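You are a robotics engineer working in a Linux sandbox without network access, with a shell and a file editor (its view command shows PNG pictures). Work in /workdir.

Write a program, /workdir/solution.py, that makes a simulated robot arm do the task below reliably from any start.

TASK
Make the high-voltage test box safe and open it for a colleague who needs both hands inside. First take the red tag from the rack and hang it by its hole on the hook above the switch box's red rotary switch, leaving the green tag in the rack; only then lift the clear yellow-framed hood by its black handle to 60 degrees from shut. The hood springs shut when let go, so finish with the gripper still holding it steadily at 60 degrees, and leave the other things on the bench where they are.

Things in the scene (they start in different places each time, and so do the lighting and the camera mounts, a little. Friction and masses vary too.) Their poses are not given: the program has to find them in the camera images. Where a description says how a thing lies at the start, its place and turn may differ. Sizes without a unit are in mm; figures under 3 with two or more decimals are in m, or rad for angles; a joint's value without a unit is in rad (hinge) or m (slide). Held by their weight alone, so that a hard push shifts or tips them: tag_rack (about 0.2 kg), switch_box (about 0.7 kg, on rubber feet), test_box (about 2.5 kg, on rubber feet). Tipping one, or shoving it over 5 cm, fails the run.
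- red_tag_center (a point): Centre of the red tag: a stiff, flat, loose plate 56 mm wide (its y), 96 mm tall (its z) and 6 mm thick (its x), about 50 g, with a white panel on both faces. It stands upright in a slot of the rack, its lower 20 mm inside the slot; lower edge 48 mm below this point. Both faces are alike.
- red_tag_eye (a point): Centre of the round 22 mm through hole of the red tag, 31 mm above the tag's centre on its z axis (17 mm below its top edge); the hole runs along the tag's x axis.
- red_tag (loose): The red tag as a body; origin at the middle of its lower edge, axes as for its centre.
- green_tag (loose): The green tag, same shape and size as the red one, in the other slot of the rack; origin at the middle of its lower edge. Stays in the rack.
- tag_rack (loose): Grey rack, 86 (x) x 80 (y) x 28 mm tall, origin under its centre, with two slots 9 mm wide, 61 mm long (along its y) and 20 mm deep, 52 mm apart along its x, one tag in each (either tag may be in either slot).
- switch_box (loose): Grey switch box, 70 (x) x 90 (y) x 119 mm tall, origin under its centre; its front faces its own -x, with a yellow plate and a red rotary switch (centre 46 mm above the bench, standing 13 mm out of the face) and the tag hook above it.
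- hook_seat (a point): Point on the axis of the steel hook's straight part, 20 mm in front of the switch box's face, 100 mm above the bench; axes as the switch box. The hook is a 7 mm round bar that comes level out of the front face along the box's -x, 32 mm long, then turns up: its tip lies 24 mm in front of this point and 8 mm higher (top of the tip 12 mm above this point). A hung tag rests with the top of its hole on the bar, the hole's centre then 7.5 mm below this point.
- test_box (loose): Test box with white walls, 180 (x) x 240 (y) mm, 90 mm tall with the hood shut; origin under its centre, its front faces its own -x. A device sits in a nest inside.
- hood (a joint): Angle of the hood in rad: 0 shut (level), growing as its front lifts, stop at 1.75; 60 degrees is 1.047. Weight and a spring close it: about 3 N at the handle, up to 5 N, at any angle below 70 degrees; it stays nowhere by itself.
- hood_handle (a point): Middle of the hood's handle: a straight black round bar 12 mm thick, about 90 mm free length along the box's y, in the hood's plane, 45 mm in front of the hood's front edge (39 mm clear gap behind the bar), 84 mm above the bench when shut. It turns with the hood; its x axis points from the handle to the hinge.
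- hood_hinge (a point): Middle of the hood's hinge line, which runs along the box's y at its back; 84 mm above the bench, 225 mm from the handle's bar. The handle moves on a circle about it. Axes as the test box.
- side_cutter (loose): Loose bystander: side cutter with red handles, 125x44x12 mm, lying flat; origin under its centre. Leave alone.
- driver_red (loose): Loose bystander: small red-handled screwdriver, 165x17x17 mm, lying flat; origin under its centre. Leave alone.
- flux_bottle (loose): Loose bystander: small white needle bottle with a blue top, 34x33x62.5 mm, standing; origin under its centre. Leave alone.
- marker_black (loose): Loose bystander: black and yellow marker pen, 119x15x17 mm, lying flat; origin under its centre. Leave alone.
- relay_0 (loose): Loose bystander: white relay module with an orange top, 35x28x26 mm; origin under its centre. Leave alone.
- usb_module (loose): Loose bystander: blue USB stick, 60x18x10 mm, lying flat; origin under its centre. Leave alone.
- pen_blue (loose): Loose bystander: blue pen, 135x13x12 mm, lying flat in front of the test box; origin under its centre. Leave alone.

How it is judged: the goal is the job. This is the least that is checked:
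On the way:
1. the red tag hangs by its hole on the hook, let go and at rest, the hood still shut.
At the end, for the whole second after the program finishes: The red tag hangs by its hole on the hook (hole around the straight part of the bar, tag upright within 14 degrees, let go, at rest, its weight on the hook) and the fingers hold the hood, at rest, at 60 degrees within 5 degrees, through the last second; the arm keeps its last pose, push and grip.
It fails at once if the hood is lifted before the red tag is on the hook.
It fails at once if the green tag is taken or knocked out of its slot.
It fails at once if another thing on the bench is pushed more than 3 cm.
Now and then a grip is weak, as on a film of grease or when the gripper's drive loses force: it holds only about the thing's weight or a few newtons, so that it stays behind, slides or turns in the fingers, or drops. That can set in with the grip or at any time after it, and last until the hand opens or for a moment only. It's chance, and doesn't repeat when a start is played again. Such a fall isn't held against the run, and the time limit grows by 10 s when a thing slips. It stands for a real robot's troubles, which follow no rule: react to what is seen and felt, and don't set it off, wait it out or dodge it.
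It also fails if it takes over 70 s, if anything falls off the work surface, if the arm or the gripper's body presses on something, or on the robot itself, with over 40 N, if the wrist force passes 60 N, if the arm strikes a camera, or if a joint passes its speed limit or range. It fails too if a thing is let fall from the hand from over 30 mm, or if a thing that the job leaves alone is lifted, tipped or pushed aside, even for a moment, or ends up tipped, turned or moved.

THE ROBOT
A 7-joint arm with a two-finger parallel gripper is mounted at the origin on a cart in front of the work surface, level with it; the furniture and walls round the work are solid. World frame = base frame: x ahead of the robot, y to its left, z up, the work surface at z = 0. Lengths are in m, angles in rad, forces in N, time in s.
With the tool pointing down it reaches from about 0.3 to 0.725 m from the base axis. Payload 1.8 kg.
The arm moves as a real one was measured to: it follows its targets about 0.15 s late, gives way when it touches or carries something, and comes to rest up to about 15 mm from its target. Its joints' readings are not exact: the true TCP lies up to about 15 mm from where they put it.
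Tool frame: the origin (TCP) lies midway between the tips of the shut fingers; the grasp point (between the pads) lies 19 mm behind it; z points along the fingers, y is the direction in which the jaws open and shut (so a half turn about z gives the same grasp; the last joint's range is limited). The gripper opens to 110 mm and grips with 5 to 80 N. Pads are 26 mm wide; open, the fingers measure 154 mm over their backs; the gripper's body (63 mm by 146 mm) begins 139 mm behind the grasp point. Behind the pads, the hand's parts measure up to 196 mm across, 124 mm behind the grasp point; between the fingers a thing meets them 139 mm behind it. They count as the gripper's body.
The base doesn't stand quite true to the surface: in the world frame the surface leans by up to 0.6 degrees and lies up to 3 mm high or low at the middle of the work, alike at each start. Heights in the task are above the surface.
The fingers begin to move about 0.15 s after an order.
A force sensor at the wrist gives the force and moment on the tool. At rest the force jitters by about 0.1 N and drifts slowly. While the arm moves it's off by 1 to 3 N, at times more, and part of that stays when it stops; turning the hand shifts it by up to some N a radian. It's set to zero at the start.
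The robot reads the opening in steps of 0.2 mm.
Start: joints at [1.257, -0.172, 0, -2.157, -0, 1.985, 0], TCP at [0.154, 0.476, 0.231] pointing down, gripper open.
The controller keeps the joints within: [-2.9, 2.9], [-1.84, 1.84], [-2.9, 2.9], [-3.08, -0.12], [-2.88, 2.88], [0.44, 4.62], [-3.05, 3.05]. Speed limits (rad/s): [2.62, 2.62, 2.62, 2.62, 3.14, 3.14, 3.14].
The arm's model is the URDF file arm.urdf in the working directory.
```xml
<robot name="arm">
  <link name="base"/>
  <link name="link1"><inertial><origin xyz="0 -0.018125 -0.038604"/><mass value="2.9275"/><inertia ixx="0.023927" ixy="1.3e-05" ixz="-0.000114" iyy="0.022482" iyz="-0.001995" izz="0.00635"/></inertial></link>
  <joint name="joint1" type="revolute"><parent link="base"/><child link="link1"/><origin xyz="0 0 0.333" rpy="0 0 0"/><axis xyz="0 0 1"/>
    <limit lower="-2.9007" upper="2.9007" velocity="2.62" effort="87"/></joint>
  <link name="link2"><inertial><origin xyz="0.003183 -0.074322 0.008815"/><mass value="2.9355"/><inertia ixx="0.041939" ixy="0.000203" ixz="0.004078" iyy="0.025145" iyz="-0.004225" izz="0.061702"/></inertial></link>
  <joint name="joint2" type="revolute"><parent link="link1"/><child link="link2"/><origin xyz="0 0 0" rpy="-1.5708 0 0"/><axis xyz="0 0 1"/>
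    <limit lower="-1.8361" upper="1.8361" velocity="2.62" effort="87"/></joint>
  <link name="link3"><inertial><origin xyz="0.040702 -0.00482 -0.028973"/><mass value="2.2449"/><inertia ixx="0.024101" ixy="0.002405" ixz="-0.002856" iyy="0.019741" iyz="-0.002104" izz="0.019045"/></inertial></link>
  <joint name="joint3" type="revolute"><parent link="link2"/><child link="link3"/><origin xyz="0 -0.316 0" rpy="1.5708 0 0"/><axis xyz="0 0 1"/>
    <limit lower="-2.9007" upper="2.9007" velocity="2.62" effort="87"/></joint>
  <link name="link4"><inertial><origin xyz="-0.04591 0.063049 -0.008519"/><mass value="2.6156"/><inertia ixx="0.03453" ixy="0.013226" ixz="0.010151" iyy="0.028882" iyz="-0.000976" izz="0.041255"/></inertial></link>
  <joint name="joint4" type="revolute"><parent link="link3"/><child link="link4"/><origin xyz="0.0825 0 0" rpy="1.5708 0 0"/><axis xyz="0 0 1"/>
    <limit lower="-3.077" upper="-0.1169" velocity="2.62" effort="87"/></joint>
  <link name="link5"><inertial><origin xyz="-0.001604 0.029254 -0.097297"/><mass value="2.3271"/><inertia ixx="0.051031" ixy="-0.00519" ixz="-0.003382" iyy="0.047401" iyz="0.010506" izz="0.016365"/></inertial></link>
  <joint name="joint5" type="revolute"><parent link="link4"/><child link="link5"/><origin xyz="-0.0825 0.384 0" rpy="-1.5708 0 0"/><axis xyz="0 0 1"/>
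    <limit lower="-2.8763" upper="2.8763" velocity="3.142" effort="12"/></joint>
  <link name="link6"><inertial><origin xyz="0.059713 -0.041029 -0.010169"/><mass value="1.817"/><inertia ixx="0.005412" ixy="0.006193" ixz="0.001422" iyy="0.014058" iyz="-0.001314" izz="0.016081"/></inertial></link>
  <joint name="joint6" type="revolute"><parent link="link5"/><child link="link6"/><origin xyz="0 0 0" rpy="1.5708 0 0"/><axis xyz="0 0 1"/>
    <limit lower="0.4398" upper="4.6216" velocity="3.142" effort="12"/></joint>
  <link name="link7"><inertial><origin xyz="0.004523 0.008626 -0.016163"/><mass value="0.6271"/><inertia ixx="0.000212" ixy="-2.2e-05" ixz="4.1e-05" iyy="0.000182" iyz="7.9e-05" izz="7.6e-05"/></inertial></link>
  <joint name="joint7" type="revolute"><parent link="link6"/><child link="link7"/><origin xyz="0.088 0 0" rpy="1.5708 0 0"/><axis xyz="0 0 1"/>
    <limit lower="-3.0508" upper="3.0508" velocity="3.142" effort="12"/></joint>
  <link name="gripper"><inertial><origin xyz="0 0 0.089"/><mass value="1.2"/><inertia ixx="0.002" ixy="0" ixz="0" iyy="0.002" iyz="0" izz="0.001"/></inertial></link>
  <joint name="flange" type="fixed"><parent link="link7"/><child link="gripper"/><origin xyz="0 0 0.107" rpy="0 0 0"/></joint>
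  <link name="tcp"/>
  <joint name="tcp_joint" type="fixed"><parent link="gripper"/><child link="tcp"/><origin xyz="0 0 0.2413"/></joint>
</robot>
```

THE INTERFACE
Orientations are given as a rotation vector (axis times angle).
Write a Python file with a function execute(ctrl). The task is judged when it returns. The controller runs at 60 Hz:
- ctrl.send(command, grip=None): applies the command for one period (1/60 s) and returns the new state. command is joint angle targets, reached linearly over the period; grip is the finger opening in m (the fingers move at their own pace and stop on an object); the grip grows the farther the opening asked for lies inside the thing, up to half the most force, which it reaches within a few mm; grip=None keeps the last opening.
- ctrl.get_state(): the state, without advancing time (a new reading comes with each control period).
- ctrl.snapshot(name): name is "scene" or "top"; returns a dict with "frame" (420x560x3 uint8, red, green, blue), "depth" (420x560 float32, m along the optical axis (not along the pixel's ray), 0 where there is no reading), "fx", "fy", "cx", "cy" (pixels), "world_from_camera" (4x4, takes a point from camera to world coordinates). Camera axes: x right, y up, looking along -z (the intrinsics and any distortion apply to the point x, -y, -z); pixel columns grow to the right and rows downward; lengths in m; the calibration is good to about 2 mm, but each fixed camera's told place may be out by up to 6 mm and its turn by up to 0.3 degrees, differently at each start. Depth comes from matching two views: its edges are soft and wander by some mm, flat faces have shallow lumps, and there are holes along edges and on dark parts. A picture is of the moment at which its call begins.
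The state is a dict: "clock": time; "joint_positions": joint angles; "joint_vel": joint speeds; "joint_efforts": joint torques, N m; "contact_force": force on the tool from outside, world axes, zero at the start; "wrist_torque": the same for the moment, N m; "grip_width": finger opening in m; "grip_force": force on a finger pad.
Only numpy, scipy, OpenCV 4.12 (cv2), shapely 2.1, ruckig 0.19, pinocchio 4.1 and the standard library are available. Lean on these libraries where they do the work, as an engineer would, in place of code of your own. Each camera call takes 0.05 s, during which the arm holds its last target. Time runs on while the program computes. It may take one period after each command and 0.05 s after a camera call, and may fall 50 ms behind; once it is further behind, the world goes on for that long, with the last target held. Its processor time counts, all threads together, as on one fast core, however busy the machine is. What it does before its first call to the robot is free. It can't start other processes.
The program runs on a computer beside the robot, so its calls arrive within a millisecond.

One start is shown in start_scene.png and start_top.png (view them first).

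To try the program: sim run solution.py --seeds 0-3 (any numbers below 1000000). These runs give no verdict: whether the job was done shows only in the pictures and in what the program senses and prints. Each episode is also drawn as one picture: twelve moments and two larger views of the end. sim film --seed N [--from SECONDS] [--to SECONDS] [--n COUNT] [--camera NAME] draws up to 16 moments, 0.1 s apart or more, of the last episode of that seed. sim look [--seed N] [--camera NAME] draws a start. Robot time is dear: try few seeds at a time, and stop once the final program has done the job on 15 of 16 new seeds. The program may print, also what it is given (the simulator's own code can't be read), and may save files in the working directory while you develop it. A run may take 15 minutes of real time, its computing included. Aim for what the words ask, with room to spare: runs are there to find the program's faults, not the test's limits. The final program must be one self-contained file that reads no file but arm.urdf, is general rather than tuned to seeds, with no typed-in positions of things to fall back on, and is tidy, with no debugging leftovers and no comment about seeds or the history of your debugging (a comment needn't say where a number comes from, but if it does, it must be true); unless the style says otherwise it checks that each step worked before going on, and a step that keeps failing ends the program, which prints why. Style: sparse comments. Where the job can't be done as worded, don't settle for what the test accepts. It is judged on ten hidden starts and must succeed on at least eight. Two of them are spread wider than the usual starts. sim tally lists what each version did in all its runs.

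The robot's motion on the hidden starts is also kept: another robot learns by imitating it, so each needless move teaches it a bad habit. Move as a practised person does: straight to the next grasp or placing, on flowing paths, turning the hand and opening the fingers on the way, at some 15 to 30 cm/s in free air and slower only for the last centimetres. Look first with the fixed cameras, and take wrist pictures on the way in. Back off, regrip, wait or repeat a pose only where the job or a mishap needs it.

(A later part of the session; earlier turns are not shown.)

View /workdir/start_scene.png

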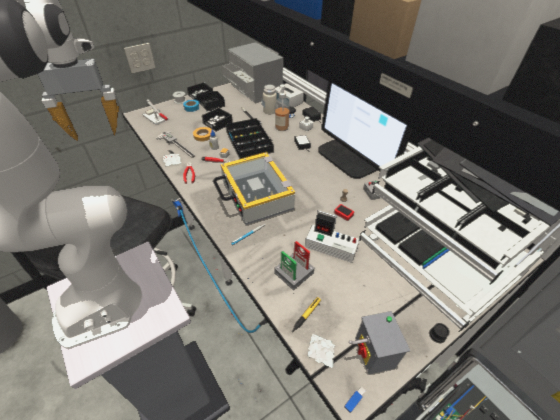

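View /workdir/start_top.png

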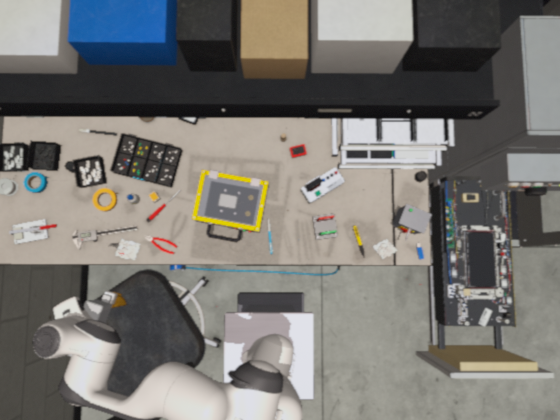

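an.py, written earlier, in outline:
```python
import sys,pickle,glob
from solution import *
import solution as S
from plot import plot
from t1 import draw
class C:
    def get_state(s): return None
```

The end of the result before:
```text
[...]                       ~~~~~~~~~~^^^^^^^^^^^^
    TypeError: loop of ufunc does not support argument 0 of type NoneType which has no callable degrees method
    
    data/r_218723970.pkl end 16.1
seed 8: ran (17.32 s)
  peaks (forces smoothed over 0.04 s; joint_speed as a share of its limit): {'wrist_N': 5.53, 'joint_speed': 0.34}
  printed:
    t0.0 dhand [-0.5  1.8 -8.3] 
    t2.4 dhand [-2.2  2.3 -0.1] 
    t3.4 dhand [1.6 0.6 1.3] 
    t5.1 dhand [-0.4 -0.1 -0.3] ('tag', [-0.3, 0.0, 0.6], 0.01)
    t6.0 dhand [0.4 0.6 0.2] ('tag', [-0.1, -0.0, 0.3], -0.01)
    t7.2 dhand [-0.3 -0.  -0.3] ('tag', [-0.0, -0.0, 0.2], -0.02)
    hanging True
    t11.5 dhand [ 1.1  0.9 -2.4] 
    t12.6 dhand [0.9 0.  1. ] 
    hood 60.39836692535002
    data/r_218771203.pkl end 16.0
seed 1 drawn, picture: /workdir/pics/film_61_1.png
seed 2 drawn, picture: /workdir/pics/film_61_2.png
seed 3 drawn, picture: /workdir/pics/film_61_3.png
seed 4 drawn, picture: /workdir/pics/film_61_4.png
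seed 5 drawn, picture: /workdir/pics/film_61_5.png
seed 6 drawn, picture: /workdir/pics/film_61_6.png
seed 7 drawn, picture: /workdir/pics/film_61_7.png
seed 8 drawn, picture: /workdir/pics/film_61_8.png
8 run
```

```bash
cd /workdir; python an.py 723970; cp a.png c.png; cp b.png d.png; python an.py 703455; sim tally
```

View /workdir/a.png

View /workdir/pics/film_61_7.png

```text
gaps [(2.42, 0.07), (3.5, 0.07), (5.17, 0.07), (6.08, 0.07), (7.28, 0.07), (11.58, 0.07), (12.67, 0.07)]
gaps [(2.27, 0.07), (3.35, 0.07), (5.02, 0.07), (6.08, 0.07), (7.28, 0.07), (12.62, 0.07), (13.7, 0.07)]
version 1, grab.py: 4 runs, on seeds 0-3; peak wrist force 0 N, highest fall 0 mm, largest shift of a thing to be left alone 0 mm
version 2, grab.py: 16 runs, on seeds 4-19; peak wrist force 0 N, highest fall 0 mm, largest shift of a thing to be left alone 0 mm
version 3, e1.py: 2 runs, on seeds 0-1; peak wrist force 3 N, highest fall 0 mm, largest shift of a thing to be left alone 18 mm
version 4, grab.py: 30 runs, on seeds 20-49; peak wrist force 0 N, highest fall 0 mm, largest shift of a thing to be left alone 0 mm
version 5, dbg.py: 1 runs, on seeds 0; peak wrist force 8 N, highest fall 0 mm, largest shift of a thing to be left alone 0 mm
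version 6, dbg.py: 8 runs, on seeds 1-8; peak wrist force 6 N, highest fall 0 mm, largest shift of a thing to be left alone 0 mm
The program as it stands hasn't run.
```

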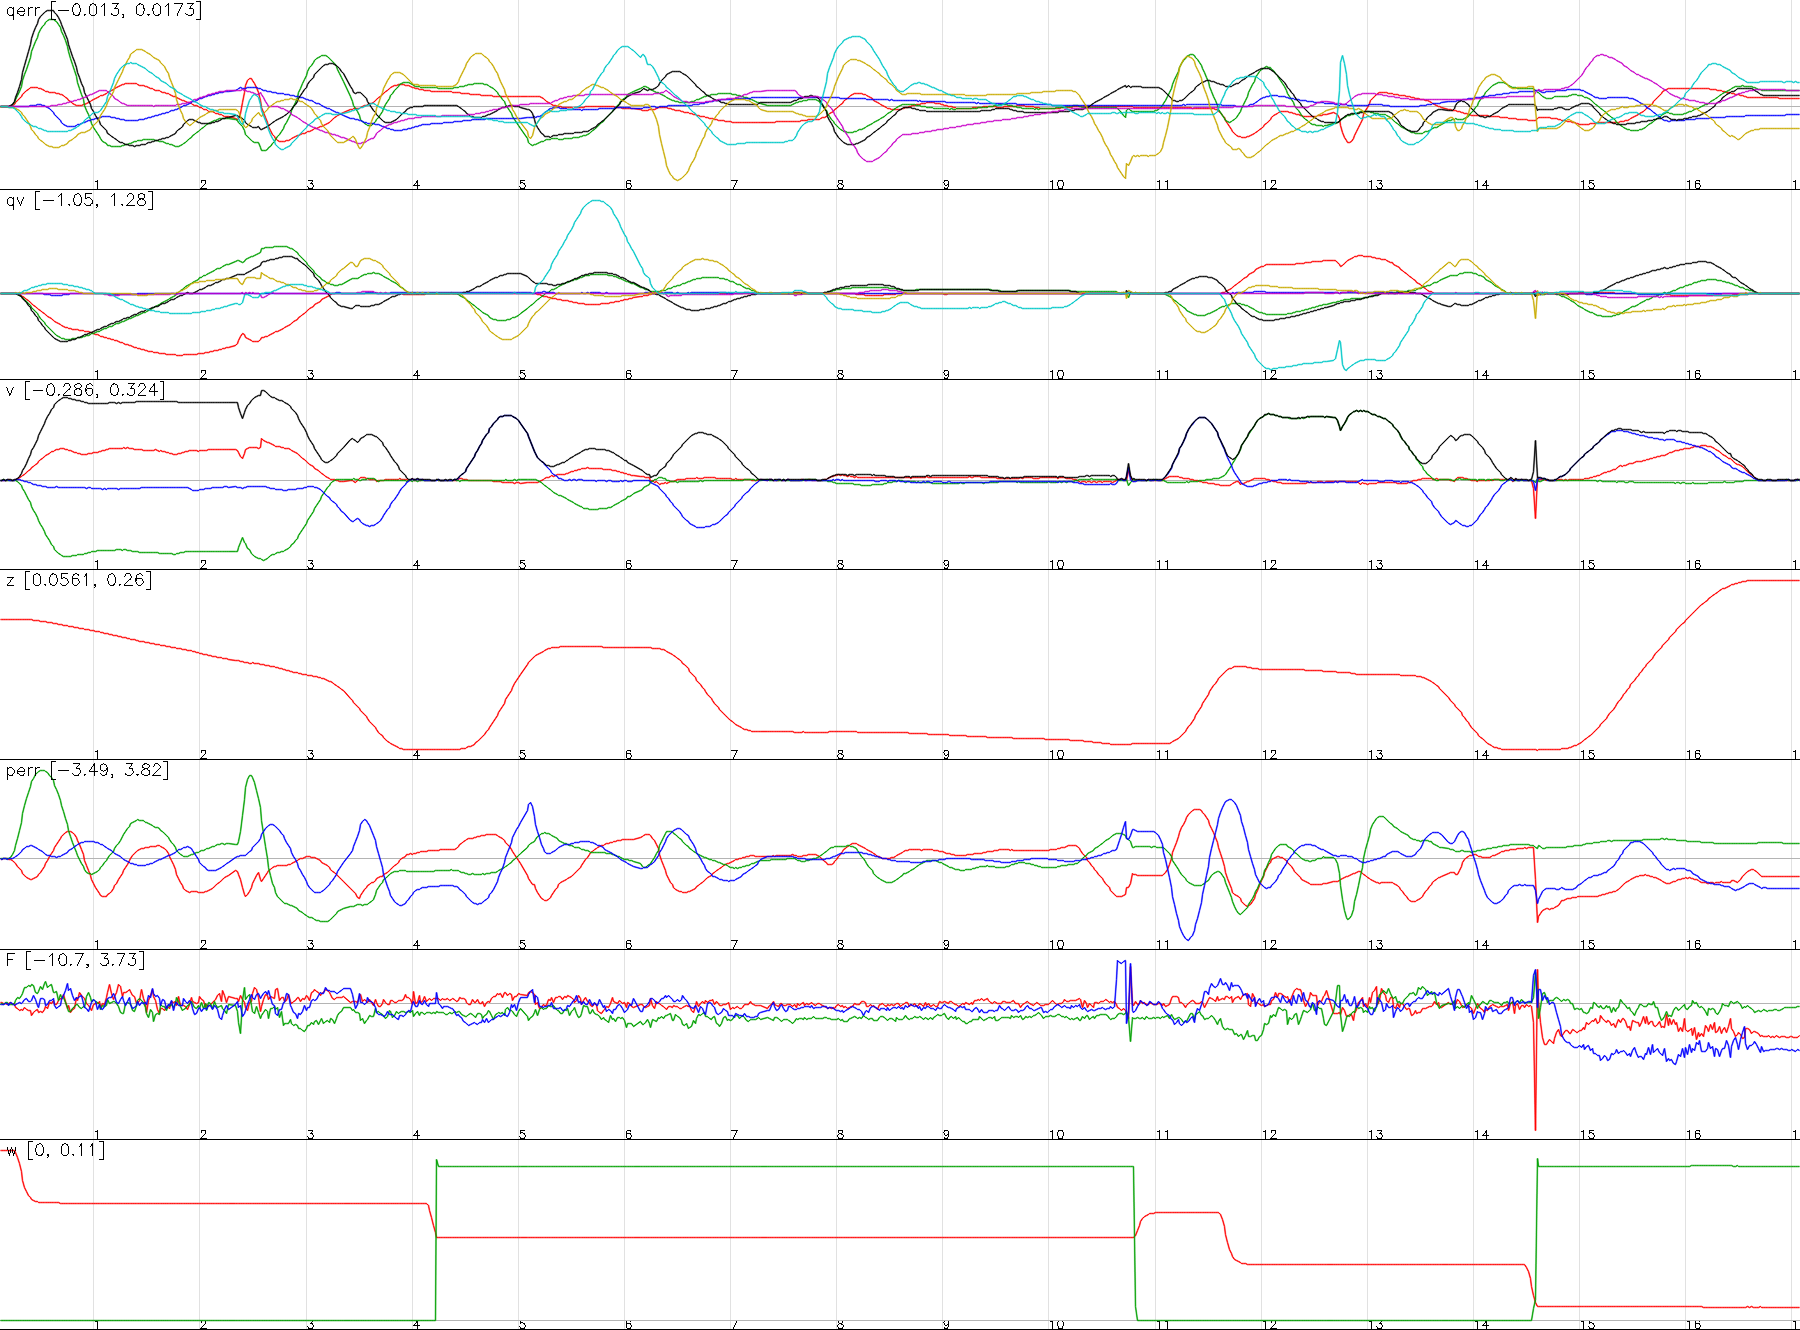

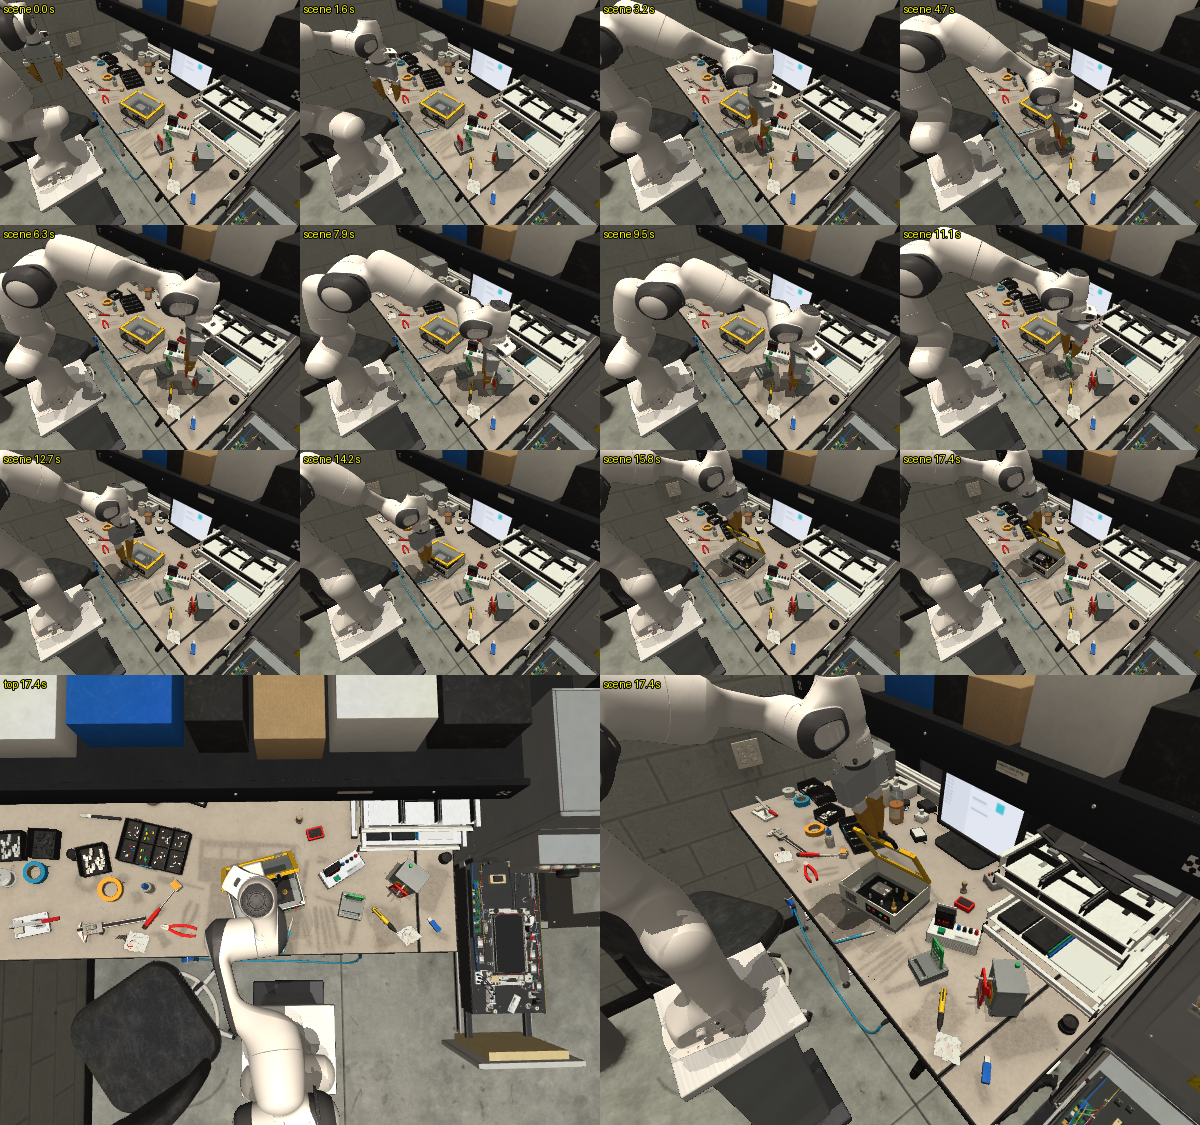

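```bash
cd /workdir; cat > st.py <<'E'
from an import *
ims=[]
for f in sorted(glob.glob('data/r_*'))[int(sys.argv[1]):]:
    L=pickle.load(open(f,'rb'));log=L['log'];B=L['bench']
    G=lambda k:np.array([l[1][k] for l in log]);t=G('clock');F=G('contact_force');gf=G('grip_force');H=lambda i:arm.forward(log[i][1]['joint_positions'],log[i][3])
    on=np.nonzero(np.diff((gf>20)*1)==1)[0];off=np.nonzero(np.diff((gf>20)*1)==-1)[0]
    if not len(off): continue
    h=[e[3] for e in L['ev'] if e[3] is not None][-1];i=off[-1];j=i-30+np.argmax(F[i-30:i,2]>F[i-40:i-30,2].mean()+1.2)
    eye=apply(np.linalg.inv(B['switch'])@H(j)@h,[0,0,TAG_EYE])*1000
    k=on[-1];I=np.linalg.inv(B['box'])
    k0=on[0]
    print(f[-10:-4],'eye',eye.round(1),'Fhook',F[j:i,2].max().round(1),'bar',(apply(I@H(k-8),[0,0,-.026])*1000).round(1),(apply(I@H(k+6),[0,0,-.026])*1000).round(1),'Fend',(F[-10:].mean(0)-F[k-14:k-9].mean(0))@hood_frame(B['box'],1.047)[:3,:3],'w',G('grip_width')[[k0+5,-1]]*1000)
    n,st,sn=[s for s in L['shots'] if s[0]=='scene'][-1];v=View(sn,*B['setup'][n])
    ims.append(draw(v,hood_parts(B['box'],1.047),55,450))
ims+=[ims[0]*0]*(-len(ims)%4);cv2.imwrite('b.png',np.vstack([np.hstack(ims[i:i+4]) for i in range(0,len(ims),4)]))
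E
python st.py 1
```

View /workdir/b.png

```text
592925 eye [-58.7  -0.5  93.3] Fhook 3.5 bar [-134.4   -0.    82.8] [-135.3   -0.1   82.9] Fend [ 2.18 -2.28 -4.35] w [53.35  8.55]
595021 eye [-58.7  -0.3  94.1] Fhook 3.3 bar [-134.4    0.2   82.8] [-135.9    0.    82.9] Fend [ 2.16 -1.77 -4.87] w [53.35  8.55]
602888 eye [-58.7  -0.1  93.6] Fhook 4.6 bar [-134.4    0.5   82.8] [-135.7    0.2   82.9] Fend [ 1.96 -0.6  -4.65] w [53.35  8.55]
619392 eye [-57.9  -1.1  94.6] Fhook 4.3 bar [-134.4    0.5   82.8] [-137.2    0.4   82.6] Fend [ 0.84  0.06 -4.68] w [53.35  8.55]
703455 eye [-59.7  -0.2  92.6] Fhook 3.7 bar [-134.6    0.7   82.8] [-137.     0.3   82.7] Fend [ 2.3  -0.57 -4.39] w [53.52  8.38]
706996 eye [-58.9   0.3  92.8] Fhook 3.9 bar [-134.6    0.5   82.7] [-135.8    0.4   82.9] Fend [ 2.41 -0.41 -4.71] w [53.35  8.55]
723970 eye [-59.    0.1  91.9] Fhook 4.4 bar [-134.3   -0.9   82.9] [-138.1   -0.5   82.8] Fend [ 0.91 -0.8  -4.68] w [53.35  8.55]
771203 eye [-59.3  -0.1  92.8] Fhook 3.6 bar [-134.5   -0.7   82.9] [-138.1   -0.2   82.7] Fend [-0.17 -0.61 -4.74] w [53.52  8.55]
```

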